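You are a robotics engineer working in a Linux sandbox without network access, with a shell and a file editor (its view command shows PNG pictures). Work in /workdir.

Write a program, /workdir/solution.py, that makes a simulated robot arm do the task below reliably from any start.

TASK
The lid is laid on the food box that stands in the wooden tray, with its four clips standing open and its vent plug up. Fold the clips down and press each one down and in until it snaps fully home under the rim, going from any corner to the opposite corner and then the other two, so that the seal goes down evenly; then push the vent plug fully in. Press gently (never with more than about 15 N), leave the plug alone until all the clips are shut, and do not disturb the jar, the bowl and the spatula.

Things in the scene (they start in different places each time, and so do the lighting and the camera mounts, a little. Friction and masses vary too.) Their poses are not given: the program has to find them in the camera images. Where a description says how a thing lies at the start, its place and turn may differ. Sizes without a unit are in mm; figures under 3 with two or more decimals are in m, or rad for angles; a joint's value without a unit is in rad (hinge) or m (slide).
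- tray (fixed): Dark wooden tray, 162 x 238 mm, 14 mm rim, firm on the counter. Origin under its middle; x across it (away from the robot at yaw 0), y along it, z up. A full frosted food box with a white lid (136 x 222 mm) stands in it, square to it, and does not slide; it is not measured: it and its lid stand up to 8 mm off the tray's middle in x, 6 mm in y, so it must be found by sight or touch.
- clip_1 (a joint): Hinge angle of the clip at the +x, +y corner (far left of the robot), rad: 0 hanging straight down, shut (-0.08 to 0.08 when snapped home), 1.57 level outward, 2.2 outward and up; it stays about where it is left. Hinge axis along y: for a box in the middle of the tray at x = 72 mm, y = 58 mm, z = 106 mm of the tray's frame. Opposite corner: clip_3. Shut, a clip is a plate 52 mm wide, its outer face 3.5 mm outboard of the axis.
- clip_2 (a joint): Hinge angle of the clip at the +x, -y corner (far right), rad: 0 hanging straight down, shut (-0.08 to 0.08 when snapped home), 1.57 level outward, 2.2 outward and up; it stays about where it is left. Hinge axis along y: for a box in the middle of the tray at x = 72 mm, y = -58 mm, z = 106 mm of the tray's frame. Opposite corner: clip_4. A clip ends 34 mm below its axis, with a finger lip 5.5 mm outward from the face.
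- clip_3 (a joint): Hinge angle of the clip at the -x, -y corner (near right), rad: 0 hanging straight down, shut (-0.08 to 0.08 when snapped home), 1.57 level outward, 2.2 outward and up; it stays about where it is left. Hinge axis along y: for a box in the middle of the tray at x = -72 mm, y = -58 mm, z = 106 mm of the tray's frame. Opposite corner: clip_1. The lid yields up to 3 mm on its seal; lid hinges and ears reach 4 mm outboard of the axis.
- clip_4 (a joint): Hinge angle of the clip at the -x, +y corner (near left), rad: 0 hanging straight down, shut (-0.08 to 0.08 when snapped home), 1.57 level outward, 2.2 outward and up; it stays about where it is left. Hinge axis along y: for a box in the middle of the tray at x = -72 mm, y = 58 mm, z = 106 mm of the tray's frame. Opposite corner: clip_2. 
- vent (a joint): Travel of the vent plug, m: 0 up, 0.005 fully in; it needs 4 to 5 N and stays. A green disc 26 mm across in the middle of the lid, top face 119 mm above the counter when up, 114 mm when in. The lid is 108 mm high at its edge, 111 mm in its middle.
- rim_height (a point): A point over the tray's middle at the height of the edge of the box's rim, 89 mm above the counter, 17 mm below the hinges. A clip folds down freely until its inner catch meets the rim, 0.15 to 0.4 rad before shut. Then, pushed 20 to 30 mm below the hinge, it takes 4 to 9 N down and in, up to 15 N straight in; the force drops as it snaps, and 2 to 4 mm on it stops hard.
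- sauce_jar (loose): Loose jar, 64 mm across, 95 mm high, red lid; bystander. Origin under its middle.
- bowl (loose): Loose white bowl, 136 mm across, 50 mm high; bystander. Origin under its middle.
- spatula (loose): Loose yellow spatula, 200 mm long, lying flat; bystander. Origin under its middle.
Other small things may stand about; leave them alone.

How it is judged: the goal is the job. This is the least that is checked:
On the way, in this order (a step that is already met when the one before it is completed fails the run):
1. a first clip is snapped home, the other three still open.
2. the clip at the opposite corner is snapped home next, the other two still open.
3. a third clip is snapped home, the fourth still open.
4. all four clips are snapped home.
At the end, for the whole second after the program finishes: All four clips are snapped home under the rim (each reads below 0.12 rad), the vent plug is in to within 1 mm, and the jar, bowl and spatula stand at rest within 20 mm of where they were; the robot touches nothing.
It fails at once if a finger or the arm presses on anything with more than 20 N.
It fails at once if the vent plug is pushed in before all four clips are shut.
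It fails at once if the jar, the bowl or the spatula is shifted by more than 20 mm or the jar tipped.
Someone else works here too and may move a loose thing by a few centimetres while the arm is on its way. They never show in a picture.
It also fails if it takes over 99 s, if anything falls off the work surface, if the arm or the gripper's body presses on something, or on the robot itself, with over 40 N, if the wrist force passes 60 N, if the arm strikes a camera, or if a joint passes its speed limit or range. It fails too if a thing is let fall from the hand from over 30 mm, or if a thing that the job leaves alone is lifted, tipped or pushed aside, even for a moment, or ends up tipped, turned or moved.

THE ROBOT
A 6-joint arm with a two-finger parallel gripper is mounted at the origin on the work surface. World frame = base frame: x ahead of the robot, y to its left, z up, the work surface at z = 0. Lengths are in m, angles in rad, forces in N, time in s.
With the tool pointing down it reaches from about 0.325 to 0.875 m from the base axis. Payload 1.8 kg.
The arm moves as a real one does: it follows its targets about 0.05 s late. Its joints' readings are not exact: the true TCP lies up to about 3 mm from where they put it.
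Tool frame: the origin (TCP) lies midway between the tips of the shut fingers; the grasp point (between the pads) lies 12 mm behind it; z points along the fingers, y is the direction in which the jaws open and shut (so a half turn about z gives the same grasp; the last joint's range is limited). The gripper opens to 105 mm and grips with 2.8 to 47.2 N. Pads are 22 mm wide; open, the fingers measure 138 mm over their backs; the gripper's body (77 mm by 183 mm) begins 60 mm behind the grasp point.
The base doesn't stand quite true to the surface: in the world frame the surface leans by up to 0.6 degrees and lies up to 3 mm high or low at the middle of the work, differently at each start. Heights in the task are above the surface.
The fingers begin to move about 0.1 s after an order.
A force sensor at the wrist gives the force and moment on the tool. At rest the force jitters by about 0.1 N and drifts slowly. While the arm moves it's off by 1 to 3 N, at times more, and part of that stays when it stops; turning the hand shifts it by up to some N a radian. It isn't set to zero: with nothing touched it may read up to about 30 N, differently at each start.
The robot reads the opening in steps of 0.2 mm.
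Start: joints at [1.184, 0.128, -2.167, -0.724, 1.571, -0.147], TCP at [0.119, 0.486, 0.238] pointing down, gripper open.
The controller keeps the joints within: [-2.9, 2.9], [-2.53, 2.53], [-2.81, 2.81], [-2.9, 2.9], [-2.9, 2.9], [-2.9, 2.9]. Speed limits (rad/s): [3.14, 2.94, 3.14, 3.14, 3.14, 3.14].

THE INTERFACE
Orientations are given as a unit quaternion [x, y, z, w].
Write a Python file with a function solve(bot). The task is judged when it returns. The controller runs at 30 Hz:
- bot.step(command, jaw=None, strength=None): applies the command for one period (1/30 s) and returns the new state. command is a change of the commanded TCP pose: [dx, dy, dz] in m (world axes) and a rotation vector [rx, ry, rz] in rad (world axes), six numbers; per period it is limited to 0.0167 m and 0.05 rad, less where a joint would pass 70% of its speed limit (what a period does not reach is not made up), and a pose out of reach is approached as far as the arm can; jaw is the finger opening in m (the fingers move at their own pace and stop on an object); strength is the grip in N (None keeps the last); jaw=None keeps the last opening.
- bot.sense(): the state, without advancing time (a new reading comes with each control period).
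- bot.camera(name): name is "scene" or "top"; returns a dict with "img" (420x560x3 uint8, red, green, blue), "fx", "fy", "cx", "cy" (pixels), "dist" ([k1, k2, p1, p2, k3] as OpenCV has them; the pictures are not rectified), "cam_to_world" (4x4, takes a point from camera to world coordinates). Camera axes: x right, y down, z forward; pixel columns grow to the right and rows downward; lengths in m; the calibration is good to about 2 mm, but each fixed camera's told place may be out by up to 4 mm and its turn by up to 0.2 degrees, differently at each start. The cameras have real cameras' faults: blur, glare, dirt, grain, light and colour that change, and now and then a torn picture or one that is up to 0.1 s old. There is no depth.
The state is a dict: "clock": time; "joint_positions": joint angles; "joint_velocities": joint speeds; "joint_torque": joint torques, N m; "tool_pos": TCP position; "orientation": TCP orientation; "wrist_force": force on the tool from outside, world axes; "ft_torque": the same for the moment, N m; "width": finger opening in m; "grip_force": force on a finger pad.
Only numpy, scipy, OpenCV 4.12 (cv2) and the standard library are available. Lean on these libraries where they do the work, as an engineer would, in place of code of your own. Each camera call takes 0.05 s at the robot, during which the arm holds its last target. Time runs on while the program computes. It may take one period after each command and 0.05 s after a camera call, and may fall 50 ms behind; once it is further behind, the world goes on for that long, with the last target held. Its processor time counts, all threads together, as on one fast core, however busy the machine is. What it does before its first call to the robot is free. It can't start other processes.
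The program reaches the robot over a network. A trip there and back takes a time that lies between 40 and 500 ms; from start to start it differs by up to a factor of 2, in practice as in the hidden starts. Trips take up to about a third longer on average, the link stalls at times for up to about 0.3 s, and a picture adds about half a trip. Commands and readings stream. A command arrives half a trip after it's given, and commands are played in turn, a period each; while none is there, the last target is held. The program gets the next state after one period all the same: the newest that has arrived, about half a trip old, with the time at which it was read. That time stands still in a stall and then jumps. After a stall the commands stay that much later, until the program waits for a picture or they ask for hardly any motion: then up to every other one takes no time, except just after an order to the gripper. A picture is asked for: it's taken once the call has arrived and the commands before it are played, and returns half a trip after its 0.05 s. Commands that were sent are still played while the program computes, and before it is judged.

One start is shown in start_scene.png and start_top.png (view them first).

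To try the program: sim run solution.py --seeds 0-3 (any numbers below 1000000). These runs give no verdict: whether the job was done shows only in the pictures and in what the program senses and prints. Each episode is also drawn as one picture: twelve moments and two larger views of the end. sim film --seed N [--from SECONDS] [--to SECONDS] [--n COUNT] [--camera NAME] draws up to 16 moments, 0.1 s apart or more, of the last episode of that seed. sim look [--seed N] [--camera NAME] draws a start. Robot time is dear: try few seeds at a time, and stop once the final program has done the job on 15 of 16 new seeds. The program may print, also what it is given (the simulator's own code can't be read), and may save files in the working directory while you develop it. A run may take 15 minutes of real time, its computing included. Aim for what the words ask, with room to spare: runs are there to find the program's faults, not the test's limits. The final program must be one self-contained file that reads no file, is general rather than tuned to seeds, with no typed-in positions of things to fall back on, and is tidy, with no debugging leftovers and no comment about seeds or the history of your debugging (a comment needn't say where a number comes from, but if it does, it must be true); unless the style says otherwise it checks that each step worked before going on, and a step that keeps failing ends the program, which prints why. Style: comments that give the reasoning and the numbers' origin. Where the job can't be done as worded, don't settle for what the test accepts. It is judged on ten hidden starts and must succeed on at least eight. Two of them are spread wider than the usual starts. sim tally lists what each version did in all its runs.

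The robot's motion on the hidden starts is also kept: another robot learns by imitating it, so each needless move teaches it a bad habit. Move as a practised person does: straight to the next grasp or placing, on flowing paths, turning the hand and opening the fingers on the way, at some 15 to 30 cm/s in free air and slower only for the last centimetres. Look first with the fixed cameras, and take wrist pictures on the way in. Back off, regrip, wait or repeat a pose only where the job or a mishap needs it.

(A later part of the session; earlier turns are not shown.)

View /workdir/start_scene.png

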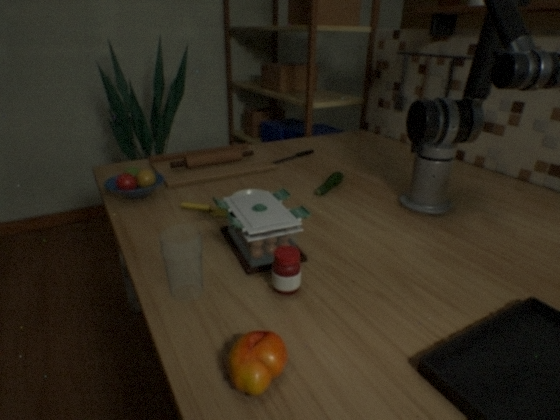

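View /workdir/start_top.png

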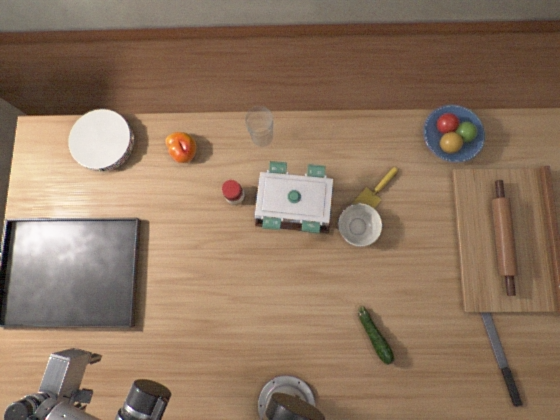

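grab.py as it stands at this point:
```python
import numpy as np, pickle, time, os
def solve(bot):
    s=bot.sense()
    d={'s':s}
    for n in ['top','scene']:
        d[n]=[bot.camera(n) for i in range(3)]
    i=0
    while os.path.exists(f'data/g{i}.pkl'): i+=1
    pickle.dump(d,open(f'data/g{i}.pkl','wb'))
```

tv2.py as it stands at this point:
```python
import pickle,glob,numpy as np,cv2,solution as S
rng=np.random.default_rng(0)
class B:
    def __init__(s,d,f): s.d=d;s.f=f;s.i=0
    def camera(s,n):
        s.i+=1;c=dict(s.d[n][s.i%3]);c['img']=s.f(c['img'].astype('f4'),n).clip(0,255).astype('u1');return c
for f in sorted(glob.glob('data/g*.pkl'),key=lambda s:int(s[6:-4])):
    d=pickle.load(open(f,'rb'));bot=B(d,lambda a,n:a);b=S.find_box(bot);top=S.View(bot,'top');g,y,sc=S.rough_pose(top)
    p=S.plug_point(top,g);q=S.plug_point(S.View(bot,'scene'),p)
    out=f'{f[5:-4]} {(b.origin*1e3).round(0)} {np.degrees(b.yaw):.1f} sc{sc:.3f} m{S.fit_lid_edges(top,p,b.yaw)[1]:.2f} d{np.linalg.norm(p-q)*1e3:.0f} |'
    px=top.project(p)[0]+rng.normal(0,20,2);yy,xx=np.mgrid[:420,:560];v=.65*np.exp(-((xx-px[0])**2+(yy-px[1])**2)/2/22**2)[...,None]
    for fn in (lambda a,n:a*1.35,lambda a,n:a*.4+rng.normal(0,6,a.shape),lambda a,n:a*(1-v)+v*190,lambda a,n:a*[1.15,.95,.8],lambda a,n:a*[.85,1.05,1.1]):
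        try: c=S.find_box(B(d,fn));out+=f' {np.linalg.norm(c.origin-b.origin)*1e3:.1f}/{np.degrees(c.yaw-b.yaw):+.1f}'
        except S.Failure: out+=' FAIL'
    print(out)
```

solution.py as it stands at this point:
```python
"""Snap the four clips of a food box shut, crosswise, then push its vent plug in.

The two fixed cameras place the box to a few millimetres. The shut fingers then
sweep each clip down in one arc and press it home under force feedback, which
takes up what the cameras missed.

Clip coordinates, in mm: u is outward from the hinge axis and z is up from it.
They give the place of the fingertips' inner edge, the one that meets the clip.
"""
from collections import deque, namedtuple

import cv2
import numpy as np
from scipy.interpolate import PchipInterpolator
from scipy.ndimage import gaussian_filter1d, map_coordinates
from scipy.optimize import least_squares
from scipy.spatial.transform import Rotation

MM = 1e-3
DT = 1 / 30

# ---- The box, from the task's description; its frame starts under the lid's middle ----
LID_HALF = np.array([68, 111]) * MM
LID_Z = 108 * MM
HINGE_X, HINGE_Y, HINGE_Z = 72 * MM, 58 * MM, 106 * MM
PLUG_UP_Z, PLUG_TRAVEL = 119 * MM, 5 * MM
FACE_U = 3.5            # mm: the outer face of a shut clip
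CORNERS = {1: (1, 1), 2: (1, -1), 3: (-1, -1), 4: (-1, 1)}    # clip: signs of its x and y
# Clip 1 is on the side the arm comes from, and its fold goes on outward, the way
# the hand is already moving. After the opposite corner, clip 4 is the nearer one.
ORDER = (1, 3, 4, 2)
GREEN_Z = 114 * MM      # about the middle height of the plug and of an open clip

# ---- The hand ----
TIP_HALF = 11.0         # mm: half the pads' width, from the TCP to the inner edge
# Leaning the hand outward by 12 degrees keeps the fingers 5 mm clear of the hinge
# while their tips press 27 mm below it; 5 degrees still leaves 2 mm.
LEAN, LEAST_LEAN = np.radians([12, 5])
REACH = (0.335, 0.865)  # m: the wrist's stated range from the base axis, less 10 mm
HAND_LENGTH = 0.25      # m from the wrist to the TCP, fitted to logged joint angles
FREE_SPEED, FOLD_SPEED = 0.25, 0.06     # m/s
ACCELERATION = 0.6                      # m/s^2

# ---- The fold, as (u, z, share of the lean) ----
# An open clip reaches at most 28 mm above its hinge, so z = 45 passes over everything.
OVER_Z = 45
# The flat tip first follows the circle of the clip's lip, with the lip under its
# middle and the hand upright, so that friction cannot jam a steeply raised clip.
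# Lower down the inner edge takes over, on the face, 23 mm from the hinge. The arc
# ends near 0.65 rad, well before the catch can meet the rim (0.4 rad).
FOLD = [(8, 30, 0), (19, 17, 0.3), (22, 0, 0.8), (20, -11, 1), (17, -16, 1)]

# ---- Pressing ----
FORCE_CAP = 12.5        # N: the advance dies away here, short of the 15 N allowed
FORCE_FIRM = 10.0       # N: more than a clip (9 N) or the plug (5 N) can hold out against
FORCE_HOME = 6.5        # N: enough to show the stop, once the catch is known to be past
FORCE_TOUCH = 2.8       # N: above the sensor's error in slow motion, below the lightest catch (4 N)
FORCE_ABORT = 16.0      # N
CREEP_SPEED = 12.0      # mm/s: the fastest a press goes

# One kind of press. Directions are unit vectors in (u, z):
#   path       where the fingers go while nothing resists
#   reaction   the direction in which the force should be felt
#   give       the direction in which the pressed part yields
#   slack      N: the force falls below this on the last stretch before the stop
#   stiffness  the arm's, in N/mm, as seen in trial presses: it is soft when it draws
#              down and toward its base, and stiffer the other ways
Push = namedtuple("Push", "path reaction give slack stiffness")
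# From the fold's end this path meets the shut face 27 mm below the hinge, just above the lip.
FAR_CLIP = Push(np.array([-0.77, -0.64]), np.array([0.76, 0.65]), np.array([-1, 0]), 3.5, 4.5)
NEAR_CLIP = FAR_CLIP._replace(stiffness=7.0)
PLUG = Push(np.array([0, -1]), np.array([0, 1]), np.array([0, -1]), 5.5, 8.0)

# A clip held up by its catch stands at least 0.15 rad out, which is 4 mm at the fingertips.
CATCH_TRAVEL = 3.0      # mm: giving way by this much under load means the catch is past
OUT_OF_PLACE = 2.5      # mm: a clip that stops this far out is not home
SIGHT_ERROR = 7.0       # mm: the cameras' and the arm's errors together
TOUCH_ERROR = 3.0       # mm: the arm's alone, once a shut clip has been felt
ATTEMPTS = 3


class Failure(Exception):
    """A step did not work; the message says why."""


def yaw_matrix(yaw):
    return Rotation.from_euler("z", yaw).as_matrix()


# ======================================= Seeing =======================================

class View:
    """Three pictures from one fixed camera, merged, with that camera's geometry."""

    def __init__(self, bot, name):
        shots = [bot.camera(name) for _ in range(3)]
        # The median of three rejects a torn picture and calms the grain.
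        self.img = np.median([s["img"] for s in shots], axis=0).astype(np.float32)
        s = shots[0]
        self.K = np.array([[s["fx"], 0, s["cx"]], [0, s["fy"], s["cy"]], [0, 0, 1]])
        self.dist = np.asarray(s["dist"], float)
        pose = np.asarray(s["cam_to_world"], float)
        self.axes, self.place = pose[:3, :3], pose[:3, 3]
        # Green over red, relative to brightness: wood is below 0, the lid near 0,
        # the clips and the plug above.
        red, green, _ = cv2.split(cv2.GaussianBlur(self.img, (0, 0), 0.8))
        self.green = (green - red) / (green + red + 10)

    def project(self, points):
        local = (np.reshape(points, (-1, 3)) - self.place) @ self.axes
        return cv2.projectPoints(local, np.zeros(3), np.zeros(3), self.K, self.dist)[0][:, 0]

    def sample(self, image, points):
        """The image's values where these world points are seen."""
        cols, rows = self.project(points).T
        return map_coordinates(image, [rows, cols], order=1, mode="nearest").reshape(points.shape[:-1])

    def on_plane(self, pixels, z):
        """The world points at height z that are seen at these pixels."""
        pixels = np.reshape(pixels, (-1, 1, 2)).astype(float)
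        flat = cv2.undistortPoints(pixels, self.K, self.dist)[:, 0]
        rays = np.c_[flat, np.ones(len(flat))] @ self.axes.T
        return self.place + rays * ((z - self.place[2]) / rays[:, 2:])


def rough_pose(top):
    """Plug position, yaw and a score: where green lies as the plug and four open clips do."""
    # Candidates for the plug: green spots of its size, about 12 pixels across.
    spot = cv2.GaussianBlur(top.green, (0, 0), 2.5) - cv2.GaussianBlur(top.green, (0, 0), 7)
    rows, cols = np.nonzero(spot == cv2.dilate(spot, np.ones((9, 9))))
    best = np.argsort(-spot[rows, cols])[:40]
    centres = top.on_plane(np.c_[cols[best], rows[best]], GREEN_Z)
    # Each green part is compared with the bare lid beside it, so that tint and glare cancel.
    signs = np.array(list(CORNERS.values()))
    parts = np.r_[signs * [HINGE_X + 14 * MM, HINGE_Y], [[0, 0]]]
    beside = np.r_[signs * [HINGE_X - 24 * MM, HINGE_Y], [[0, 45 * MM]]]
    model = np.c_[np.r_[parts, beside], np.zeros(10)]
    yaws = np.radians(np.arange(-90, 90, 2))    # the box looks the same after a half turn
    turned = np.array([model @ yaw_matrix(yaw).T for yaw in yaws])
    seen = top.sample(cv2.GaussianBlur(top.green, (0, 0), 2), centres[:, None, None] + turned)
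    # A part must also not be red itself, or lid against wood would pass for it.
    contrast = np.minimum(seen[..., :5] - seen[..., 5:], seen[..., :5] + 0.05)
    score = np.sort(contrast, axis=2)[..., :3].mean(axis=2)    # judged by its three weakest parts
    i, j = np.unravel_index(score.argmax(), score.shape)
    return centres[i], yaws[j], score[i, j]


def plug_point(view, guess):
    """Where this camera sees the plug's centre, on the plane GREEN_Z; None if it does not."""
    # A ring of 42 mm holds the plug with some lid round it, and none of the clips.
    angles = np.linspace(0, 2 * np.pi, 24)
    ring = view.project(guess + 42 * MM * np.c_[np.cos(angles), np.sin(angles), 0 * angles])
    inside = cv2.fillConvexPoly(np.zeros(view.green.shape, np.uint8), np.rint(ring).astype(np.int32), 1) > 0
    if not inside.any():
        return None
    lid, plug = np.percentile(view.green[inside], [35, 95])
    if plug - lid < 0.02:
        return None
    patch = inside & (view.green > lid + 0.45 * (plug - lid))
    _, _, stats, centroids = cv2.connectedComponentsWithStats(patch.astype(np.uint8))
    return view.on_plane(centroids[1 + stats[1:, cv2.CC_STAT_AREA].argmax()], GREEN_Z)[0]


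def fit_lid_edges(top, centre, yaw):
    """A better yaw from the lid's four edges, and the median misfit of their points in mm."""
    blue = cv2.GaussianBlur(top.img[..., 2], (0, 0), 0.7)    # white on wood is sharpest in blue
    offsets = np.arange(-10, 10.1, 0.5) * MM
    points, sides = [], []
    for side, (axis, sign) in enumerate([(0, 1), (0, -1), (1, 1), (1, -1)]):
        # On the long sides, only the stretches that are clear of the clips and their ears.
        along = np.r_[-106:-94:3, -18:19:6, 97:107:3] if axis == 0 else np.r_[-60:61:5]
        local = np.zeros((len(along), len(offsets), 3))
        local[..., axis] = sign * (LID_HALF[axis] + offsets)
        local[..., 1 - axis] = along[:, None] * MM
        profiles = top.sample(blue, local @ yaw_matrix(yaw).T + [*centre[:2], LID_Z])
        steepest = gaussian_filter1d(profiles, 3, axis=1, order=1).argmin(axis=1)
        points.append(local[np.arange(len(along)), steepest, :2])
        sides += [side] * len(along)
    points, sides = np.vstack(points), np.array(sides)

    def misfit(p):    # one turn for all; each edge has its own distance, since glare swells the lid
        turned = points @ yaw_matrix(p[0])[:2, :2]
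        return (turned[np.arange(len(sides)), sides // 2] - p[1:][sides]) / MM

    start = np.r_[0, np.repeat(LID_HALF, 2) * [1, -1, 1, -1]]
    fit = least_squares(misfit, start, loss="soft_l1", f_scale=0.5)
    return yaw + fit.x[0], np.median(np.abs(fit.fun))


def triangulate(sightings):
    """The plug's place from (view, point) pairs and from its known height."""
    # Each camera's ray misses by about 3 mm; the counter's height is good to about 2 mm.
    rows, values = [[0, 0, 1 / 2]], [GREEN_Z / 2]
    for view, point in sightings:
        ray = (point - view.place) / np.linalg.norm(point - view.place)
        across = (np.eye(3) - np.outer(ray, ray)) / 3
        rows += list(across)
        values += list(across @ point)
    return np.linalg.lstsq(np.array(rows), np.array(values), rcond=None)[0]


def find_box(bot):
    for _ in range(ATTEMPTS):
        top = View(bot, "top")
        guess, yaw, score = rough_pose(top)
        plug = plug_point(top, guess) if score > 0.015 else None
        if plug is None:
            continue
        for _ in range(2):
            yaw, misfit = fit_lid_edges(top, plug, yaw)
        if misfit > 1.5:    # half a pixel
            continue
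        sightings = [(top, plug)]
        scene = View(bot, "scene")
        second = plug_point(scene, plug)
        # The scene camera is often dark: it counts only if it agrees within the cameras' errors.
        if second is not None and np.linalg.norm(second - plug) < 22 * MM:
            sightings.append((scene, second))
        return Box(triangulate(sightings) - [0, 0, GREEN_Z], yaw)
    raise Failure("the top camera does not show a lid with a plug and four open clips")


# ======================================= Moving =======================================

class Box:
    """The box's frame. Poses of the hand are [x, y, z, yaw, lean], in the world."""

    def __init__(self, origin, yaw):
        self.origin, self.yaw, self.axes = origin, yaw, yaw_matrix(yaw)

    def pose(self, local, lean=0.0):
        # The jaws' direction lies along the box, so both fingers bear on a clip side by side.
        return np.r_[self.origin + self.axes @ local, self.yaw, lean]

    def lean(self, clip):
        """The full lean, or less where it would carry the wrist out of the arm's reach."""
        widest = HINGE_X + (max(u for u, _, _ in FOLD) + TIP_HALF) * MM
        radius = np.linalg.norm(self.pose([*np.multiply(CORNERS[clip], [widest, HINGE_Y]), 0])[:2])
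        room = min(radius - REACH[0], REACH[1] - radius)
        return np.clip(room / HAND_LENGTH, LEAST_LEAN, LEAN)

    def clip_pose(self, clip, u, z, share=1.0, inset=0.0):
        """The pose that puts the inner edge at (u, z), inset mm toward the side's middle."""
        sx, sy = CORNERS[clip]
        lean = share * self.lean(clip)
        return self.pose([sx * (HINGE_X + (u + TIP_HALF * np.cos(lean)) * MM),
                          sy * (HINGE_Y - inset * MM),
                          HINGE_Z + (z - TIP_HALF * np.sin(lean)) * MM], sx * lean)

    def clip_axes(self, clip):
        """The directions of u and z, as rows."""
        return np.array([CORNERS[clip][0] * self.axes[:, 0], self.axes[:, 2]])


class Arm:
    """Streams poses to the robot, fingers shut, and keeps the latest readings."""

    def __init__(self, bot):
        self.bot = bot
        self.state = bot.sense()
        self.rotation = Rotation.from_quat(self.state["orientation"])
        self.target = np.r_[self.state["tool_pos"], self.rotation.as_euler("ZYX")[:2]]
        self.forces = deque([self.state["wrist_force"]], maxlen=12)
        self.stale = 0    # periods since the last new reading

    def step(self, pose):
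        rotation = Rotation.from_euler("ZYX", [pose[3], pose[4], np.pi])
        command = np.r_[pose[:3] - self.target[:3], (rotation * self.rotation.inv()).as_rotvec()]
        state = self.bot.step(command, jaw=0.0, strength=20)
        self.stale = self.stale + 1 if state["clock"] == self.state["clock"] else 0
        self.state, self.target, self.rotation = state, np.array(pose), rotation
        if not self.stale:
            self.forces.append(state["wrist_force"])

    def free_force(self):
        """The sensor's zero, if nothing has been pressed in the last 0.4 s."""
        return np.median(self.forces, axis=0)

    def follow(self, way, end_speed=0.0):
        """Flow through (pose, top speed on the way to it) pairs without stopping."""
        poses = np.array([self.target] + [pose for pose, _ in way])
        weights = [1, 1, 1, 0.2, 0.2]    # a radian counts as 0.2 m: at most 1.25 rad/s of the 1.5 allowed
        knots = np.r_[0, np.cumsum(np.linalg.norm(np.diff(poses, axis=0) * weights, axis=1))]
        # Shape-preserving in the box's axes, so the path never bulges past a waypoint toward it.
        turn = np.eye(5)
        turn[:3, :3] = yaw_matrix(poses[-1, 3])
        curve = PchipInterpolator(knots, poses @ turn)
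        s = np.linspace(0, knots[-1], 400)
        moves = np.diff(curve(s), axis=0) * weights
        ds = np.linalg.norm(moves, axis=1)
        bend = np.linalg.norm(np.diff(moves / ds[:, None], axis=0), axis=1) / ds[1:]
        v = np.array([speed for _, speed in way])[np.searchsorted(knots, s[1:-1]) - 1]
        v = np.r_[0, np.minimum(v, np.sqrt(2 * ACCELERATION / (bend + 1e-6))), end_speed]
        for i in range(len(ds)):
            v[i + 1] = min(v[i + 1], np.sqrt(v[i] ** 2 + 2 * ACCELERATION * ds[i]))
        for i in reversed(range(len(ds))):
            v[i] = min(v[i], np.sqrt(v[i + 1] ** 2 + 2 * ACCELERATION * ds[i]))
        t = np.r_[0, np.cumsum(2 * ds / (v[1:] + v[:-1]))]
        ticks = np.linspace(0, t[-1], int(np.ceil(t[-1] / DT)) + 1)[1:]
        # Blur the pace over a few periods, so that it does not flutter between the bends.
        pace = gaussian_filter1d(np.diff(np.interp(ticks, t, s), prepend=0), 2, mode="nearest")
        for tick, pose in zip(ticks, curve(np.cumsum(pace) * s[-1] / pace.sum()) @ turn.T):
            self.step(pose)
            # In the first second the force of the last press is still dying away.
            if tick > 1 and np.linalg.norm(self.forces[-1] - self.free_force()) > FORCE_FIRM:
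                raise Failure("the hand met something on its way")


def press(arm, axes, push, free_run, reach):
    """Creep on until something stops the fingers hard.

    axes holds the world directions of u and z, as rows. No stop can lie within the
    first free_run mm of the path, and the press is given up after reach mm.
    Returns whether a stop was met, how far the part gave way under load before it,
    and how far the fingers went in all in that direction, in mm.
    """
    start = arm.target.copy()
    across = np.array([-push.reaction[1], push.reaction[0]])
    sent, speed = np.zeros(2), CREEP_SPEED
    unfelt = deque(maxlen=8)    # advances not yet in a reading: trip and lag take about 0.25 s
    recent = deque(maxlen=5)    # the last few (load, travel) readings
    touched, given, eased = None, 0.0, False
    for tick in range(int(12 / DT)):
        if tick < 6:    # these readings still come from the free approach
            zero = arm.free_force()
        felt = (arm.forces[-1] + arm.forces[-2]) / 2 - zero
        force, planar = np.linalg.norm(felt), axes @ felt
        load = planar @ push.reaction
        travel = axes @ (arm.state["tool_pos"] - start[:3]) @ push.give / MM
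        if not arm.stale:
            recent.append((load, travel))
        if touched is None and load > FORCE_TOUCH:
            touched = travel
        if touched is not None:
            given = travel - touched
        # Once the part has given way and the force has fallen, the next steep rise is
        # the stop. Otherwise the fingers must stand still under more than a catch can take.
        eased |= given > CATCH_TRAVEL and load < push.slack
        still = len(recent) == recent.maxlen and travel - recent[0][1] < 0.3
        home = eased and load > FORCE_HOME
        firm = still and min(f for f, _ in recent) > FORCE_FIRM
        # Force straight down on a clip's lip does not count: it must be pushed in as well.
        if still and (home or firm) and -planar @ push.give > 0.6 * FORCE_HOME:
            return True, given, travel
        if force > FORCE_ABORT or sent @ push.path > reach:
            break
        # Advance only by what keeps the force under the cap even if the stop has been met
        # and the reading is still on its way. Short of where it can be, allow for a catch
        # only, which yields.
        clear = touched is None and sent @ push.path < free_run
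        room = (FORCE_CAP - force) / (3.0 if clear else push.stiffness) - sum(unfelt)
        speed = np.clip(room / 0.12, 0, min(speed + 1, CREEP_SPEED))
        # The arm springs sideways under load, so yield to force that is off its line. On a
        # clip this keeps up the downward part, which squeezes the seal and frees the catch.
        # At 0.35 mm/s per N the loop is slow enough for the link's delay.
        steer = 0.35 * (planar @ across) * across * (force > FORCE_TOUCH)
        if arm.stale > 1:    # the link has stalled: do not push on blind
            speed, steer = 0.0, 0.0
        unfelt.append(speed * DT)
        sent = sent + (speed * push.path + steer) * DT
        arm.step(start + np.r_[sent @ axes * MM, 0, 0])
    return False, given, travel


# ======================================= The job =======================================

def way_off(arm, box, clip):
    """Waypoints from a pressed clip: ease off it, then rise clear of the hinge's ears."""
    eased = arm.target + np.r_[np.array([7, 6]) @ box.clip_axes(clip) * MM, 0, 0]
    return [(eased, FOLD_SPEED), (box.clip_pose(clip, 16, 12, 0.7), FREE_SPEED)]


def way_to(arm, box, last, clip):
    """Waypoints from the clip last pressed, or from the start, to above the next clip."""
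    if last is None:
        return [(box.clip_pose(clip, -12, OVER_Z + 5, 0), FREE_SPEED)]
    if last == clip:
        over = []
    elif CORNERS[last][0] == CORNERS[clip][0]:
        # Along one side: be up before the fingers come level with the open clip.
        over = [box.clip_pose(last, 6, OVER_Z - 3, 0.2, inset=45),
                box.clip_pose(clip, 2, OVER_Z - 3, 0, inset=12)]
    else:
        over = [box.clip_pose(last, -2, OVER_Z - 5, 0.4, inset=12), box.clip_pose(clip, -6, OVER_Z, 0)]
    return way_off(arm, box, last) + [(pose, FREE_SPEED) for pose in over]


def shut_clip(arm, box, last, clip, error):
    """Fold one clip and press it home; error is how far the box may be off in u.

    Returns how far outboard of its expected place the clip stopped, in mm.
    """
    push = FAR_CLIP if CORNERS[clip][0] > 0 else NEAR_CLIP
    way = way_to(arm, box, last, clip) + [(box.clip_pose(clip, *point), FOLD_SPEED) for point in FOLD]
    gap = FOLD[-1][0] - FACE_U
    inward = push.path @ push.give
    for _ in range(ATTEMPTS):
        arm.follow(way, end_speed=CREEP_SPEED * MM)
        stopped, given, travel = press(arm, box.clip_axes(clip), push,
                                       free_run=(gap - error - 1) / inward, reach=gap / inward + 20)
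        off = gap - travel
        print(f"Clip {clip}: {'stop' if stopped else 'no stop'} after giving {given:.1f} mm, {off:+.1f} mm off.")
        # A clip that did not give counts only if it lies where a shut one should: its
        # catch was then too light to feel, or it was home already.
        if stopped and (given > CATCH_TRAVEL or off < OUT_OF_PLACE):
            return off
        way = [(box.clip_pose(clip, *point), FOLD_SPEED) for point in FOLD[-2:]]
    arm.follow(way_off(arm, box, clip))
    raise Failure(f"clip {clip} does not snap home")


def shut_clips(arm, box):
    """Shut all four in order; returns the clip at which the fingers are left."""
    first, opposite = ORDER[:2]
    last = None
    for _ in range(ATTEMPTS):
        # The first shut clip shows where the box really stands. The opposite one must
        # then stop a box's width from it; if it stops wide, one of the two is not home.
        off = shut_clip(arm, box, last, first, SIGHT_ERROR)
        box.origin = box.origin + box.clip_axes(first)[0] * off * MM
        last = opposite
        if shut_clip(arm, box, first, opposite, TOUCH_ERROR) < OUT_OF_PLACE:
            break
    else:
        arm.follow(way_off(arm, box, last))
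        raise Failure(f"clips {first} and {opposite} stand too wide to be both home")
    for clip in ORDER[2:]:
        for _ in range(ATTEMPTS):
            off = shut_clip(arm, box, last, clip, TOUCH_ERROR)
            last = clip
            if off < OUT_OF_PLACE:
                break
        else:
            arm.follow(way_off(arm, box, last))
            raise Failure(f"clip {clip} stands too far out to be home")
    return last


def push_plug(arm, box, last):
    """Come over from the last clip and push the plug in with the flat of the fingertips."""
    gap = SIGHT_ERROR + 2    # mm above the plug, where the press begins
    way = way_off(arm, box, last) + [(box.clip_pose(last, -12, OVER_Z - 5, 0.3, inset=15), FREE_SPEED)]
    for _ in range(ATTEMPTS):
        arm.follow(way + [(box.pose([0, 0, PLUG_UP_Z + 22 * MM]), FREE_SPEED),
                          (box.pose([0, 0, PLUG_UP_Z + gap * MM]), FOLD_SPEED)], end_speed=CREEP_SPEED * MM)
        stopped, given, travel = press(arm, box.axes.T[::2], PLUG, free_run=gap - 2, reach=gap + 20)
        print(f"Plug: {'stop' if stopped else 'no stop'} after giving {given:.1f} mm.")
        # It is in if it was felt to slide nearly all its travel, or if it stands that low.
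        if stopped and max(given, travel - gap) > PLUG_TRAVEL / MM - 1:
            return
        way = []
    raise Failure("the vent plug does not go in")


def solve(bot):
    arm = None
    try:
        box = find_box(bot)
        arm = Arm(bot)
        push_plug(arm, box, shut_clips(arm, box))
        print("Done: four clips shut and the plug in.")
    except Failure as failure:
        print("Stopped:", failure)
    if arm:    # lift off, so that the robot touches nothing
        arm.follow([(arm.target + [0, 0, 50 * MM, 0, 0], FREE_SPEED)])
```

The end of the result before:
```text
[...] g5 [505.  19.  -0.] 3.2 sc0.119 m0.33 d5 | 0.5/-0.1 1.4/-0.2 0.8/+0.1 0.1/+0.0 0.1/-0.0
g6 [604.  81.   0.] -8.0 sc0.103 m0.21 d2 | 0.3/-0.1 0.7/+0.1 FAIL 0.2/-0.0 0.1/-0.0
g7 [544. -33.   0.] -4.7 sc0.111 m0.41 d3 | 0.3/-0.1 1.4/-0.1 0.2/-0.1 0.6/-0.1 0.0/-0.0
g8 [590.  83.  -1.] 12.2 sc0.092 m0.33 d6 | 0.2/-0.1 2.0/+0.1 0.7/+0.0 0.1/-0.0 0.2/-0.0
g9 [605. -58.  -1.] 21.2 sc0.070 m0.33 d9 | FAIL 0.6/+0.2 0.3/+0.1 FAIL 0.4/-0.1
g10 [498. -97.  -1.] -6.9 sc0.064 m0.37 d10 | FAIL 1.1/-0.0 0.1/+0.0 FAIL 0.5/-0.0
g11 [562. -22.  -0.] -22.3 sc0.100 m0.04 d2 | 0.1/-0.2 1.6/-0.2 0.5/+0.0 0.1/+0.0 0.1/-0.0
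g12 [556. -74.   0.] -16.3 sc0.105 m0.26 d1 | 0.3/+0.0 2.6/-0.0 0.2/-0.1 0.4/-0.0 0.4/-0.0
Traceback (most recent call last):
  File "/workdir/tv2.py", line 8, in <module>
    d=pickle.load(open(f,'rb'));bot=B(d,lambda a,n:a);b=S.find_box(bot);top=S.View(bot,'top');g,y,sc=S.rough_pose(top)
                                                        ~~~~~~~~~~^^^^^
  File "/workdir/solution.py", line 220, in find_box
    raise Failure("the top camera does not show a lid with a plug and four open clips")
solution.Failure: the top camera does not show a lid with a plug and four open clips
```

```bash
cd /workdir; cat > tv3.py <<'E'
import pickle,glob,numpy as np,cv2,solution as S
class B:
    def __init__(s,d): s.d=d;s.i=0
    def camera(s,n): s.i+=1;return s.d[n][s.i%3]
ims=[]
for i in range(12,32):
    top=S.View(B(pickle.load(open(f'data/g{i}.pkl','rb'))),'top');g,y,sc=S.rough_pose(top);print(i,g.round(3),np.degrees(y).round(),round(sc,3),S.fit_lid_edges(top,g,y)[1].round(2))
    im=cv2.resize(top.img[135:285,200:380,::-1].astype('u1'),None,fx=2,fy=2);cv2.putText(im,str(i),(5,20),0,.7,(0,0,0),2);ims.append(im)
cv2.imwrite('pics/m_top.png',np.vstack([np.hstack(ims[r*5:r*5+5]) for r in range(4)]))
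E
python3 tv3.py
```

View /workdir/pics/m_top.png

```text
12 [ 0.556 -0.076  0.114] -20.0 0.105 0.23
13 [0.408 0.398 0.114] -32.0 -0.017 3.98
14 [0.565 0.018 0.114] -2.0 0.116 0.33
15 [0.559 0.044 0.114] 4.0 0.118 0.24
16 [0.529 0.001 0.114] -6.0 0.099 0.2
17 [ 0.611 -0.034  0.114] 8.0 0.107 0.29
18 [ 0.617 -0.036  0.114] 18.0 0.097 0.25
19 [0.544 0.022 0.114] -8.0 0.103 0.3
20 [ 0.614 -0.01   0.114] 2.0 0.12 0.19
21 [ 0.581 -0.011  0.114] -6.0 0.099 0.3
22 [ 0.522 -0.014  0.114] -10.0 0.103 0.31
23 [ 0.508 -0.108  0.114] 4.0 0.103 0.31
24 [ 0.617 -0.08   0.114] -14.0 0.099 0.33
25 [0.542 0.089 0.114] -4.0 0.087 0.23
26 [ 0.595 -0.1    0.114] -12.0 0.106 0.38
27 [ 0.581 -0.059  0.114] 10.0 0.103 0.25
28 [ 0.528 -0.104  0.114] 2.0 0.104 0.33
29 [0.596 0.042 0.114] 6.0 0.083 0.34
30 [0.541 0.015 0.114] 30.0 0.084 0.21
31 [ 0.612 -0.038  0.114] 18.0 0.095 0.26
```

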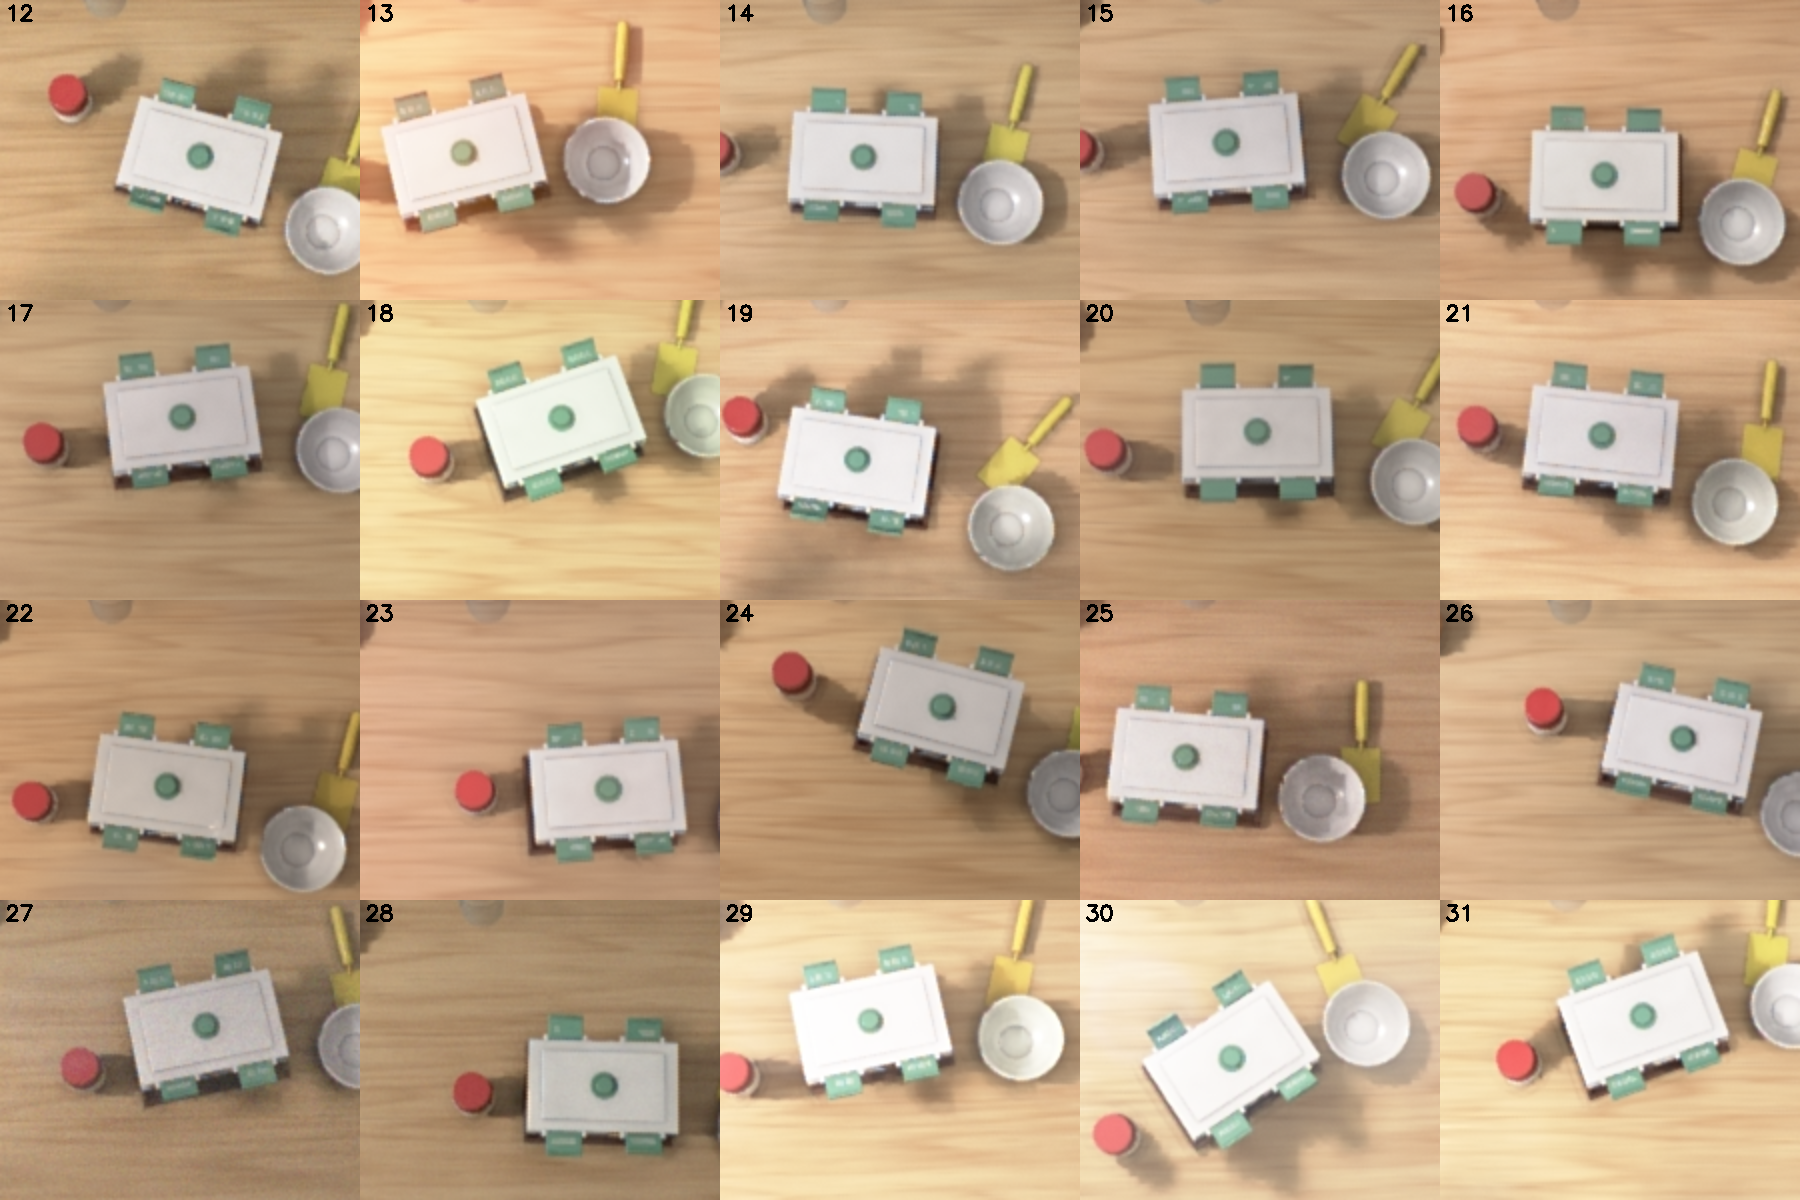

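```bash
cd /workdir; cp solution.py sol_green.py; python3 - <<'E'
s=open('solution.py').read()
a=s.index("        # Green over red");b=s.index("\n    def project")
s=s[:a]+'''        # Glare and tint spoil hues, so go by contrast: in red the green parts are dark
        # against lid and wood alike, and in blue the white lid is bright against all else.
        self.red, _, self.blue = cv2.split(cv2.GaussianBlur(image, (0, 0), 0.7))
'''+s[b:]
s=s.replace("self.img = np.median","image = np.median")
a=s.index("def rough_pose");b=s.index("def plug_point")
s=s[:a]+'''def lid_templates(yaw, cell):
    """The open lid from above, as its red and its blue picture, on a grid of this cell size."""
    ticks = np.arange(-36, 37) * cell
    grid = np.stack(np.meshgrid(ticks, ticks, indexing="ij"), axis=-1)
    x, y = np.moveaxis(np.abs(grid @ yaw_matrix(yaw)[:2, :2]), -1, 0)
    # The plug's collar looks about 38 mm across; an open clip sticks out about 30 mm.
    plug = np.hypot(x, y) < 19 * MM
    clips = (np.abs(x - HINGE_X - 14 * MM) < 16 * MM) & (np.abs(y - HINGE_Y) < 26 * MM)
    white = (x < LID_HALF[0]) & (y < LID_HALF[1]) & ~plug
    return 0.3 * white - 1.0 * (plug | clips), 1.0 * white


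def rough_pose(top):
    """Plug position, yaw and match (up to 1) of the best template anywhere in the arm's reach."""
    cell = 4 * MM
    xs, ys = np.arange(0.15, 1.0, cell), np.arange(-0.6, 0.6, cell)
    plane = np.stack(np.meshgrid(xs, ys, [LID_Z], indexing="ij"), axis=-1)[:, :, 0]
    # The mapping to pixels is smooth, so it is computed on a coarse grid and interpolated.
    coarse = cv2.resize(plane, None, fx=0.25, fy=0.25)
    pixels = top.project(coarse).reshape(*coarse.shape[:2], 2).astype(np.float32)
    pixels = cv2.resize(pixels, None, fx=4, fy=4)

    def detail(image):    # drop what varies over more than 30 mm or so: glare and soft shadows
        image = image.astype(np.float32)
        return cv2.GaussianBlur(image, (0, 0), 0.8) - cv2.GaussianBlur(image, (0, 0), 8)

    maps = [detail(cv2.remap(channel, pixels, None, cv2.INTER_LINEAR, borderMode=cv2.BORDER_REPLICATE))
            for channel in (top.red, top.blue)]
    found = []
    for yaw in np.radians(np.arange(-90, 90, 5)):    # the box looks the same after a half turn
        templates = lid_templates(yaw, cell)
        match = np.mean([cv2.matchTemplate(m, detail(t), cv2.TM_CCOEFF_NORMED)
                         for m, t in zip(maps, templates)], axis=0)
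        i, j = np.add(np.unravel_index(match.argmax(), match.shape), len(templates[0]) // 2)
        found.append((np.array([xs[i], ys[j], GREEN_Z]), yaw, match.max()))
    return max(found, key=lambda candidate: candidate[2])


'''+s[b:]
s=s.replace("np.zeros(view.green.shape","np.zeros(view.red.shape")
s=s.replace('''    lid, plug = np.percentile(view.green[inside], [35, 95])
    if plug - lid < 0.02:
        return None
    patch = inside & (view.green > lid + 0.45 * (plug - lid))
''','''    plug, lid = np.percentile(view.red[inside], [5, 60])
    if plug >= 0.92 * lid:
        return None
    patch = inside & (view.red < (lid + plug) / 2)
''')
s=s.replace('''    blue = cv2.GaussianBlur(top.img[..., 2], (0, 0), 0.7)    # white on wood is sharpest in blue
''','').replace("top.sample(blue,","top.sample(top.blue,").replace("score > 0.015","score > 0.35")
open('solution.py','w').write(s)
E
sed -i "s/ d{np.linalg.norm(p-q)\*1e3:.0f} |'/ d{np.linalg.norm(p-q)*1e3:.0f} vsG{((b.origin-G.find_box(bot).origin)*1e3).round(1) if f!=\"data\/g13.pkl\" else 0} |'/; s/solution as S/solution as S,sol_green as G,time/" tv2.py
echo 't=time.process_time();S.find_box(bot);print(time.process_time()-t)' >> tv2.py; python3 tv2.py
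```

```text
g0 [611.  -5.   1.] -1.2 sc0.794 m0.27 d12 vsG[ 0.3 -0.9 -0. ] | 0.3/+0.2 0.3/+0.1 1.8/+0.0 0.0/+0.0 0.0/+0.0
g1 [613.   4.  -1.] -5.1 sc0.808 m0.27 d9 vsG[ 0.8 -2.6 -0.2] | 0.1/-0.1 0.3/-0.1 1.1/-0.0 0.1/+0.0 0.1/+0.0
g2 [598. -60.  -1.] -12.6 sc0.795 m0.47 d15 vsG[-0.1 -0.6 -0.1] | 0.1/-0.1 0.3/-0.1 4.5/-0.0 0.1/+0.0 0.1/+0.0
g3 [ 527. -108.    0.] 21.9 sc0.784 m0.19 d5 vsG[-0.  -1.8 -0.2] | 0.2/+0.0 0.5/-0.0 0.6/-0.0 0.0/-0.0 0.0/-0.0
g4 [566.  28.  -1.] -39.5 sc0.737 m0.23 d12 vsG[-2.1 -0.7 -0.2] | 0.2/+0.0 0.1/+0.1 2.2/-0.0 0.1/-0.0 0.0/+0.0
g5 [504.  18.  -0.] 3.2 sc0.716 m0.33 d5 vsG[-1.  -0.5  0. ] | 0.5/-0.1 0.2/-0.2 3.1/+0.0 0.2/-0.0 0.1/-0.1
g6 [605.  80.   0.] -7.8 sc0.779 m0.25 d1 vsG[ 0.7 -1.4 -0. ] | 0.3/-0.2 0.4/+0.0 7.5/+0.0 0.0/+0.0 0.1/-0.0
g7 [545. -34.  -0.] -4.8 sc0.812 m0.45 d3 vsG[ 0.8 -1.1 -0.2] | 0.1/-0.0 0.2/+0.1 0.1/-0.0 0.0/+0.0 0.0/-0.0
g8 [590.  81.  -1.] 12.2 sc0.804 m0.27 d8 vsG[ 0.6 -1.5 -0.2] | 0.4/-0.0 0.3/+0.1 0.9/-0.0 0.0/-0.0 0.0/-0.0
g9 [605. -59.  -1.] 21.2 sc0.660 m0.35 d11 vsG[-0.6 -1.  -0.2] | 3.8/-0.9 0.2/+0.2 0.4/-0.0 0.3/+0.0 0.0/-0.1
g10 [498. -98.  -1.] -6.9 sc0.690 m0.30 d12 vsG[ 0.1 -1.1 -0.2] | FAIL 0.3/+0.0 0.1/-0.0 0.2/-0.0 0.1/-0.0
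g11 [563. -23.  -1.] -22.3 sc0.759 m0.16 d5 vsG[ 0.1 -1.2 -0.3] | 0.3/-0.1 0.5/-0.2 0.3/+0.0 0.0/+0.0 0.0/+0.0
g12 [556. -75.  -0.] -16.4 sc0.802 m0.29 d3 vsG[-0.1 -0.7 -0.2] | 0.3/+0.0 0.2/+0.0 1.2/-0.0 0.3/+0.0 0.0/-0.0
g13 [545.  84.  -0.] 13.1 sc0.728 m0.30 d5 vsG0 | 2.1/+0.0 0.3/+0.0 0.4/+0.0 0.1/+0.0 0.0/-0.0
g14 [565.  18.  -1.] -3.9 sc0.830 m0.32 d5 vsG[ 0.2 -1.1 -0.3] | 0.1/-0.2 0.3/+0.1 2.5/-0.0 0.1/-0.0 0.0/-0.0
g15 [561.  43.  -1.] 5.3 sc0.833 m0.35 d11 vsG[ 0.2 -0.6 -0. ] | 0.3/-0.1 0.2/+0.1 1.0/-0.0 0.0/+0.0 0.0/+0.0
g16 [529.   2.  -0.] -2.8 sc0.753 m0.22 d3 vsG[-0.2 -0.4 -0.3] | 0.2/-0.0 0.1/+0.1 0.2/-0.1 0.0/-0.0 0.1/-0.0
g17 [613. -37.  -1.] 7.6 sc0.794 m0.32 d9 vsG[ 0.4 -1.2 -0.4] | 0.3/+0.0 0.3/+0.1 0.5/-0.0 0.0/-0.0 0.1/-0.0
g18 [616. -39.   2.] 19.2 sc0.766 m0.25 d21 vsG[-2.4 -2.9  2.5] | 0.3/-0.0 0.4/+0.1 0.6/-0.0 0.2/+0.0 0.0/-0.0
g19 [544.  23.  -2.] -8.8 sc0.726 m0.27 d15 vsG[ 1.3 -0.4 -0.2] | 0.4/-0.1 0.1/-0.1 1.9/+0.0 0.2/+0.0 0.0/-0.0
g20 [610. -11.   1.] 2.4 sc0.771 m0.19 d8 vsG[ 0.1 -1.2 -0.3] | 0.2/+0.0 0.1/-0.1 0.4/-0.0 0.0/+0.0 0.1/-0.0
g21 [579. -11.  -1.] -4.6 sc0.766 m0.25 d8 vsG[-0.1 -1.2 -0.2] | 0.3/-0.1 0.2/-0.2 0.4/+0.0 0.0/+0.0 0.0/-0.0
g22 [521. -14.  -0.] -8.6 sc0.836 m0.26 d6 vsG[ 0.1 -1.7 -0.1] | 0.0/+0.0 0.2/+0.1 0.0/+0.0 0.1/+0.0 0.0/+0.0
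g23 [ 510. -106.   -2.] 4.1 sc0.807 m0.33 d17 vsG[ 1.  -0.6 -0.2] | 0.1/-0.2 0.1/+0.0 0.1/-0.0 0.1/+0.0 0.0/+0.0
g24 [617. -83.  -1.] -13.5 sc0.769 m0.31 d10 vsG[-0.8 -1.3 -0.2] | 0.1/-0.0 0.1/+0.1 0.4/-0.0 0.0/+0.0 0.0/+0.0
g25 [545.  85.  -0.] -4.3 sc0.800 m0.26 d6 vsG[-0.1 -2.5 -0.2] | 0.1/+0.0 0.1/-0.0 0.3/-0.0 0.1/-0.0 0.1/-0.0
g26 [ 593. -100.    1.] -12.4 sc0.787 m0.42 d6 vsG[ 0.5 -1.2 -0.2] | 0.5/-0.1 0.4/-0.1 0.2/-0.0 0.0/+0.0 0.0/+0.0
g27 [585. -63.  -0.] 10.7 sc0.784 m0.25 d5 vsG[-0.  -1.2 -0.2] | 0.1/+0.0 0.3/-0.1 0.7/-0.0 0.0/-0.0 0.1/-0.0
g28 [ 528. -107.   -0.] -1.9 sc0.791 m0.13 d3 vsG[ 0.3 -1.  -0.1] | 0.1/-0.0 0.0/-0.0 0.6/-0.0 0.0/-0.0 0.0/-0.1
g29 [597.  39.  -1.] 10.0 sc0.712 m0.22 d7 vsG[ 0.1 -1.6 -0.2] | 0.7/+0.3 0.1/-0.0 0.4/+0.1 0.4/+0.0 0.0/+0.2
g30 [542.  16.   0.] 31.5 sc0.728 m0.12 d1 vsG[-0.1 -0.3 -0.1] | 0.3/-0.3 0.1/+0.0 2.4/-0.0 0.4/-0.0 0.0/-0.1
g31 [615. -40.   1.] 19.3 sc0.774 m0.28 d7 vsG[ 0.4 -0.7 -0.1] | 0.3/-0.1 0.1/-0.1 0.2/+0.0 0.0/-0.0 0.0/-0.1
0.11460766000000078
```

```bash
cd /workdir; python3 - <<'E'
s=open('solution.py').read()
s=s.replace('''    plug, lid = np.percentile(view.red[inside], [5, 60])
    if plug >= 0.92 * lid:
        return None
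    patch = inside & (view.red < (lid + plug) / 2)
''','''    # Closing paints the plug (under 20 pixels wide) over with the lid round it, smears and all.
    bare = cv2.morphologyEx(view.red, cv2.MORPH_CLOSE, np.ones((23, 23)))
    shade = view.red / (bare + 1)
    plug, lid = np.percentile(shade[inside], [5, 60])
    if plug >= 0.92 * lid:
        return None
    patch = inside & (shade < (lid + plug) / 2)
''')
open('solution.py','w').write(s)
E
python3 tv2.py | sed 's/.*vsG//' 
mkdir -p old; mv data/r_* old/
run(){ (cat solution.py; echo "
_f0=find_box
def find_box(bot):
    b=_f0(bot);b.origin=b.origin+b.axes@np.array($2)*MM;return b
$3"; cat devtail.py) > dev$1.py; sim run dev$1.py --seeds $1-$1; }
run 0 "[5,4,-4.5]" ""; run 3 "[-4,-4,4]" ""; run 5 "[0,0,0]" "LEAN=LEAST_LEAN"; python3 plot.py data/r_*
```

View /workdir/pics/plot.png

```text
[ 0.4 -1.1 -0.1] | 0.2/+0.1 0.3/-0.0 0.8/-0.0 0.1/-0.0 0.0/+0.0
[ 0.8 -2.4 -0.2] | 0.3/-0.1 0.3/-0.1 0.6/-0.0 0.1/-0.0 0.1/+0.0
[-0.1 -0.6 -0.1] | 0.1/-0.1 0.4/-0.1 1.1/-0.1 0.0/+0.0 0.0/+0.0
[ 0.  -1.7 -0.2] | 0.4/+0.0 0.5/-0.0 0.8/+0.0 0.0/+0.0 0.0/+0.0
[-2.  -0.7 -0.2] | 0.2/-0.0 0.1/+0.1 1.2/-0.0 0.2/-0.0 0.0/-0.0
[-0.9 -0.3 -0. ] | 0.6/-0.1 0.2/-0.2 1.1/-0.1 0.3/-0.0 0.1/-0.1
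[ 0.6 -1.5 -0. ] | 0.2/-0.2 0.4/-0.0 1.7/-0.0 0.1/-0.0 0.1/-0.0
[ 0.8 -1.1 -0.2] | 0.1/-0.0 0.2/+0.1 0.1/-0.0 0.0/+0.0 0.0/-0.0
[ 0.5 -1.5 -0.2] | 0.4/-0.0 0.4/+0.1 0.9/+0.0 0.0/-0.0 0.0/-0.0
[-0.7 -0.9 -0.3] | 3.8/-0.9 0.2/+0.2 0.2/-0.1 0.3/+0.0 0.0/-0.1
[ 0.3 -1.1 -0.3] | FAIL 0.3/+0.0 0.0/-0.0 0.2/-0.0 0.1/-0.0
[ 0.1 -1.2 -0.3] | 0.3/-0.1 0.5/-0.2 0.3/+0.0 0.0/+0.0 0.0/+0.0
[-0.2 -0.5 -0.2] | 0.4/+0.0 0.1/+0.0 1.6/-0.0 0.3/+0.0 0.1/+0.0
0 | 2.1/+0.0 0.3/-0.0 0.8/+0.0 0.0/+0.0 0.1/-0.0
[ 0.3 -1.  -0.3] | 0.2/-0.2 0.3/+0.2 0.9/-0.0 0.0/+0.0 0.1/+0.0
[ 0.3 -0.6 -0.1] | 0.3/-0.1 0.2/+0.1 0.5/+0.0 0.0/+0.0 0.0/+0.0
[-0.2 -0.4 -0.3] | 0.2/-0.0 0.1/+0.1 0.2/-0.0 0.0/-0.0 0.1/+0.0
[ 0.4 -0.9 -0.4] | 0.5/+0.0 0.3/+0.1 0.3/+0.0 0.1/-0.0 0.1/+0.0
[-2.4 -2.9  2.5] | 0.3/-0.0 0.2/+0.0 0.4/-0.0 0.2/+0.0 0.0/-0.0
[ 1.3 -0.4 -0.2] | 0.3/-0.1 0.1/-0.1 1.3/+0.0 0.2/+0.0 0.1/-0.0
[ 0.2 -1.2 -0.2] | 0.2/+0.0 0.4/-0.1 0.7/-0.1 0.1/-0.0 0.1/-0.0
[-0.2 -0.9 -0.2] | 0.6/-0.1 0.3/-0.1 0.3/+0.1 0.1/+0.0 0.0/+0.0
[ 0.1 -1.7 -0.1] | 0.0/+0.0 0.2/+0.1 0.0/+0.0 0.0/+0.0 0.0/+0.0
[ 1.2 -0.7 -0.2] | 0.1/-0.2 0.2/+0.1 0.2/-0.0 0.0/+0.0 0.0/+0.0
[-0.8 -1.3 -0.2] | 0.1/-0.0 0.1/+0.1 0.5/-0.0 0.0/+0.0 0.0/+0.0
[-0.2 -2.3 -0.2] | 0.0/+0.0 0.4/+0.0 0.2/-0.0 0.2/-0.0 0.0/+0.0
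[ 0.5 -1.2 -0.3] | 0.5/-0.1 0.3/-0.1 0.2/-0.0 0.0/+0.0 0.0/+0.0
[-0.1 -1.3 -0.2] | 0.1/+0.0 0.4/-0.1 0.5/-0.0 0.0/-0.0 0.0/-0.0
[ 0.3 -1.  -0.2] | 0.0/+0.0 0.1/+0.0 0.6/+0.0 0.1/+0.0 0.0/+0.0
[ 0.1 -1.6 -0.2] | 0.7/+0.3 0.1/-0.0 0.4/+0.1 0.4/+0.0 0.1/+0.2
[-0.1 -0.2 -0.1] | 0.4/-0.4 0.2/+0.0 0.8/-0.0 0.5/-0.0 0.1/-0.1
[ 0.4 -0.7 -0.1] | 0.3/-0.1 0.2/-0.2 0.3/+0.0 0.0/-0.0 0.0/-0.1
0.11633555000000229
seed 0: ran (37.91 s, 0.06 s of it while the program computed)
  peaks (forces smoothed over 0.04 s; joint_speed as a share of its limit): {'wrist_N': 14.12, 'joint_speed': 0.42}
  printed:
    Clip 1: stop after giving 7.1 mm, +0.1 mm off.
    Clip 3: stop after giving 6.4 mm, +4.2 mm off.
    Clip 1: stop after giving 0.4 mm, -0.0 mm off.
    Clip 3: stop after giving 0.4 mm, +4.0 mm off.
    Clip 3: stop after giving 0.3 mm, +3.9 mm off.
    Clip 3: stop after giving 0.3 mm, +3.9 mm off.
    Stopped: clip 3 does not snap home
    data/r_616_-1.pkl -1.1 [ 0.6162 -0.0012 -0.0031]
seed 0 drawn, picture: /workdir/pics/film_43_0.png
1 run
seed 3: ran (37.65 s, 0.05 s of it while the program computed)
  peaks (forces smoothed over 0.04 s; joint_speed as a share of its limit): {'wrist_N': 10.19, 'joint_speed': 0.43}
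  printed:
    Clip 1: stop after giving 4.5 mm, +4.3 mm off.
    Clip 3: stop after giving 4.9 mm, -0.4 mm off.
    Clip 4: stop after giving 3.8 mm, -1.0 mm off.
    Clip 2: stop after giving 4.4 mm, -0.5 mm off.
    Plug: stop after giving 5.1 mm.
    Done: four clips shut and the plug in.
    data/r_609_0.pkl -5.1 [6.091e-01 5.000e-04 3.000e-03]
seed 3 drawn, picture: /workdir/pics/film_44_3.png
1 run
seed 5: ran (36.08 s, 0.06 s of it while the program computed)
  peaks (forces smoothed over 0.04 s; joint_speed as a share of its limit): {'wrist_N': 12.96, 'joint_speed': 0.42}
  printed:
    Clip 1: stop after giving 5.4 mm, +1.1 mm off.
    Clip 3: stop after giving 5.9 mm, -1.0 mm off.
    Clip 4: stop after giving 4.7 mm, -0.7 mm off.
    Clip 2: stop after giving 5.0 mm, +0.3 mm off.
    Plug: stop after giving 5.0 mm.
    Done: four clips shut and the plug in.
    data/r_504_18.pkl 3.2 [ 5.046e-01  1.810e-02 -3.000e-04]
seed 5 drawn, picture: /workdir/pics/film_45_5.png
1 run
```

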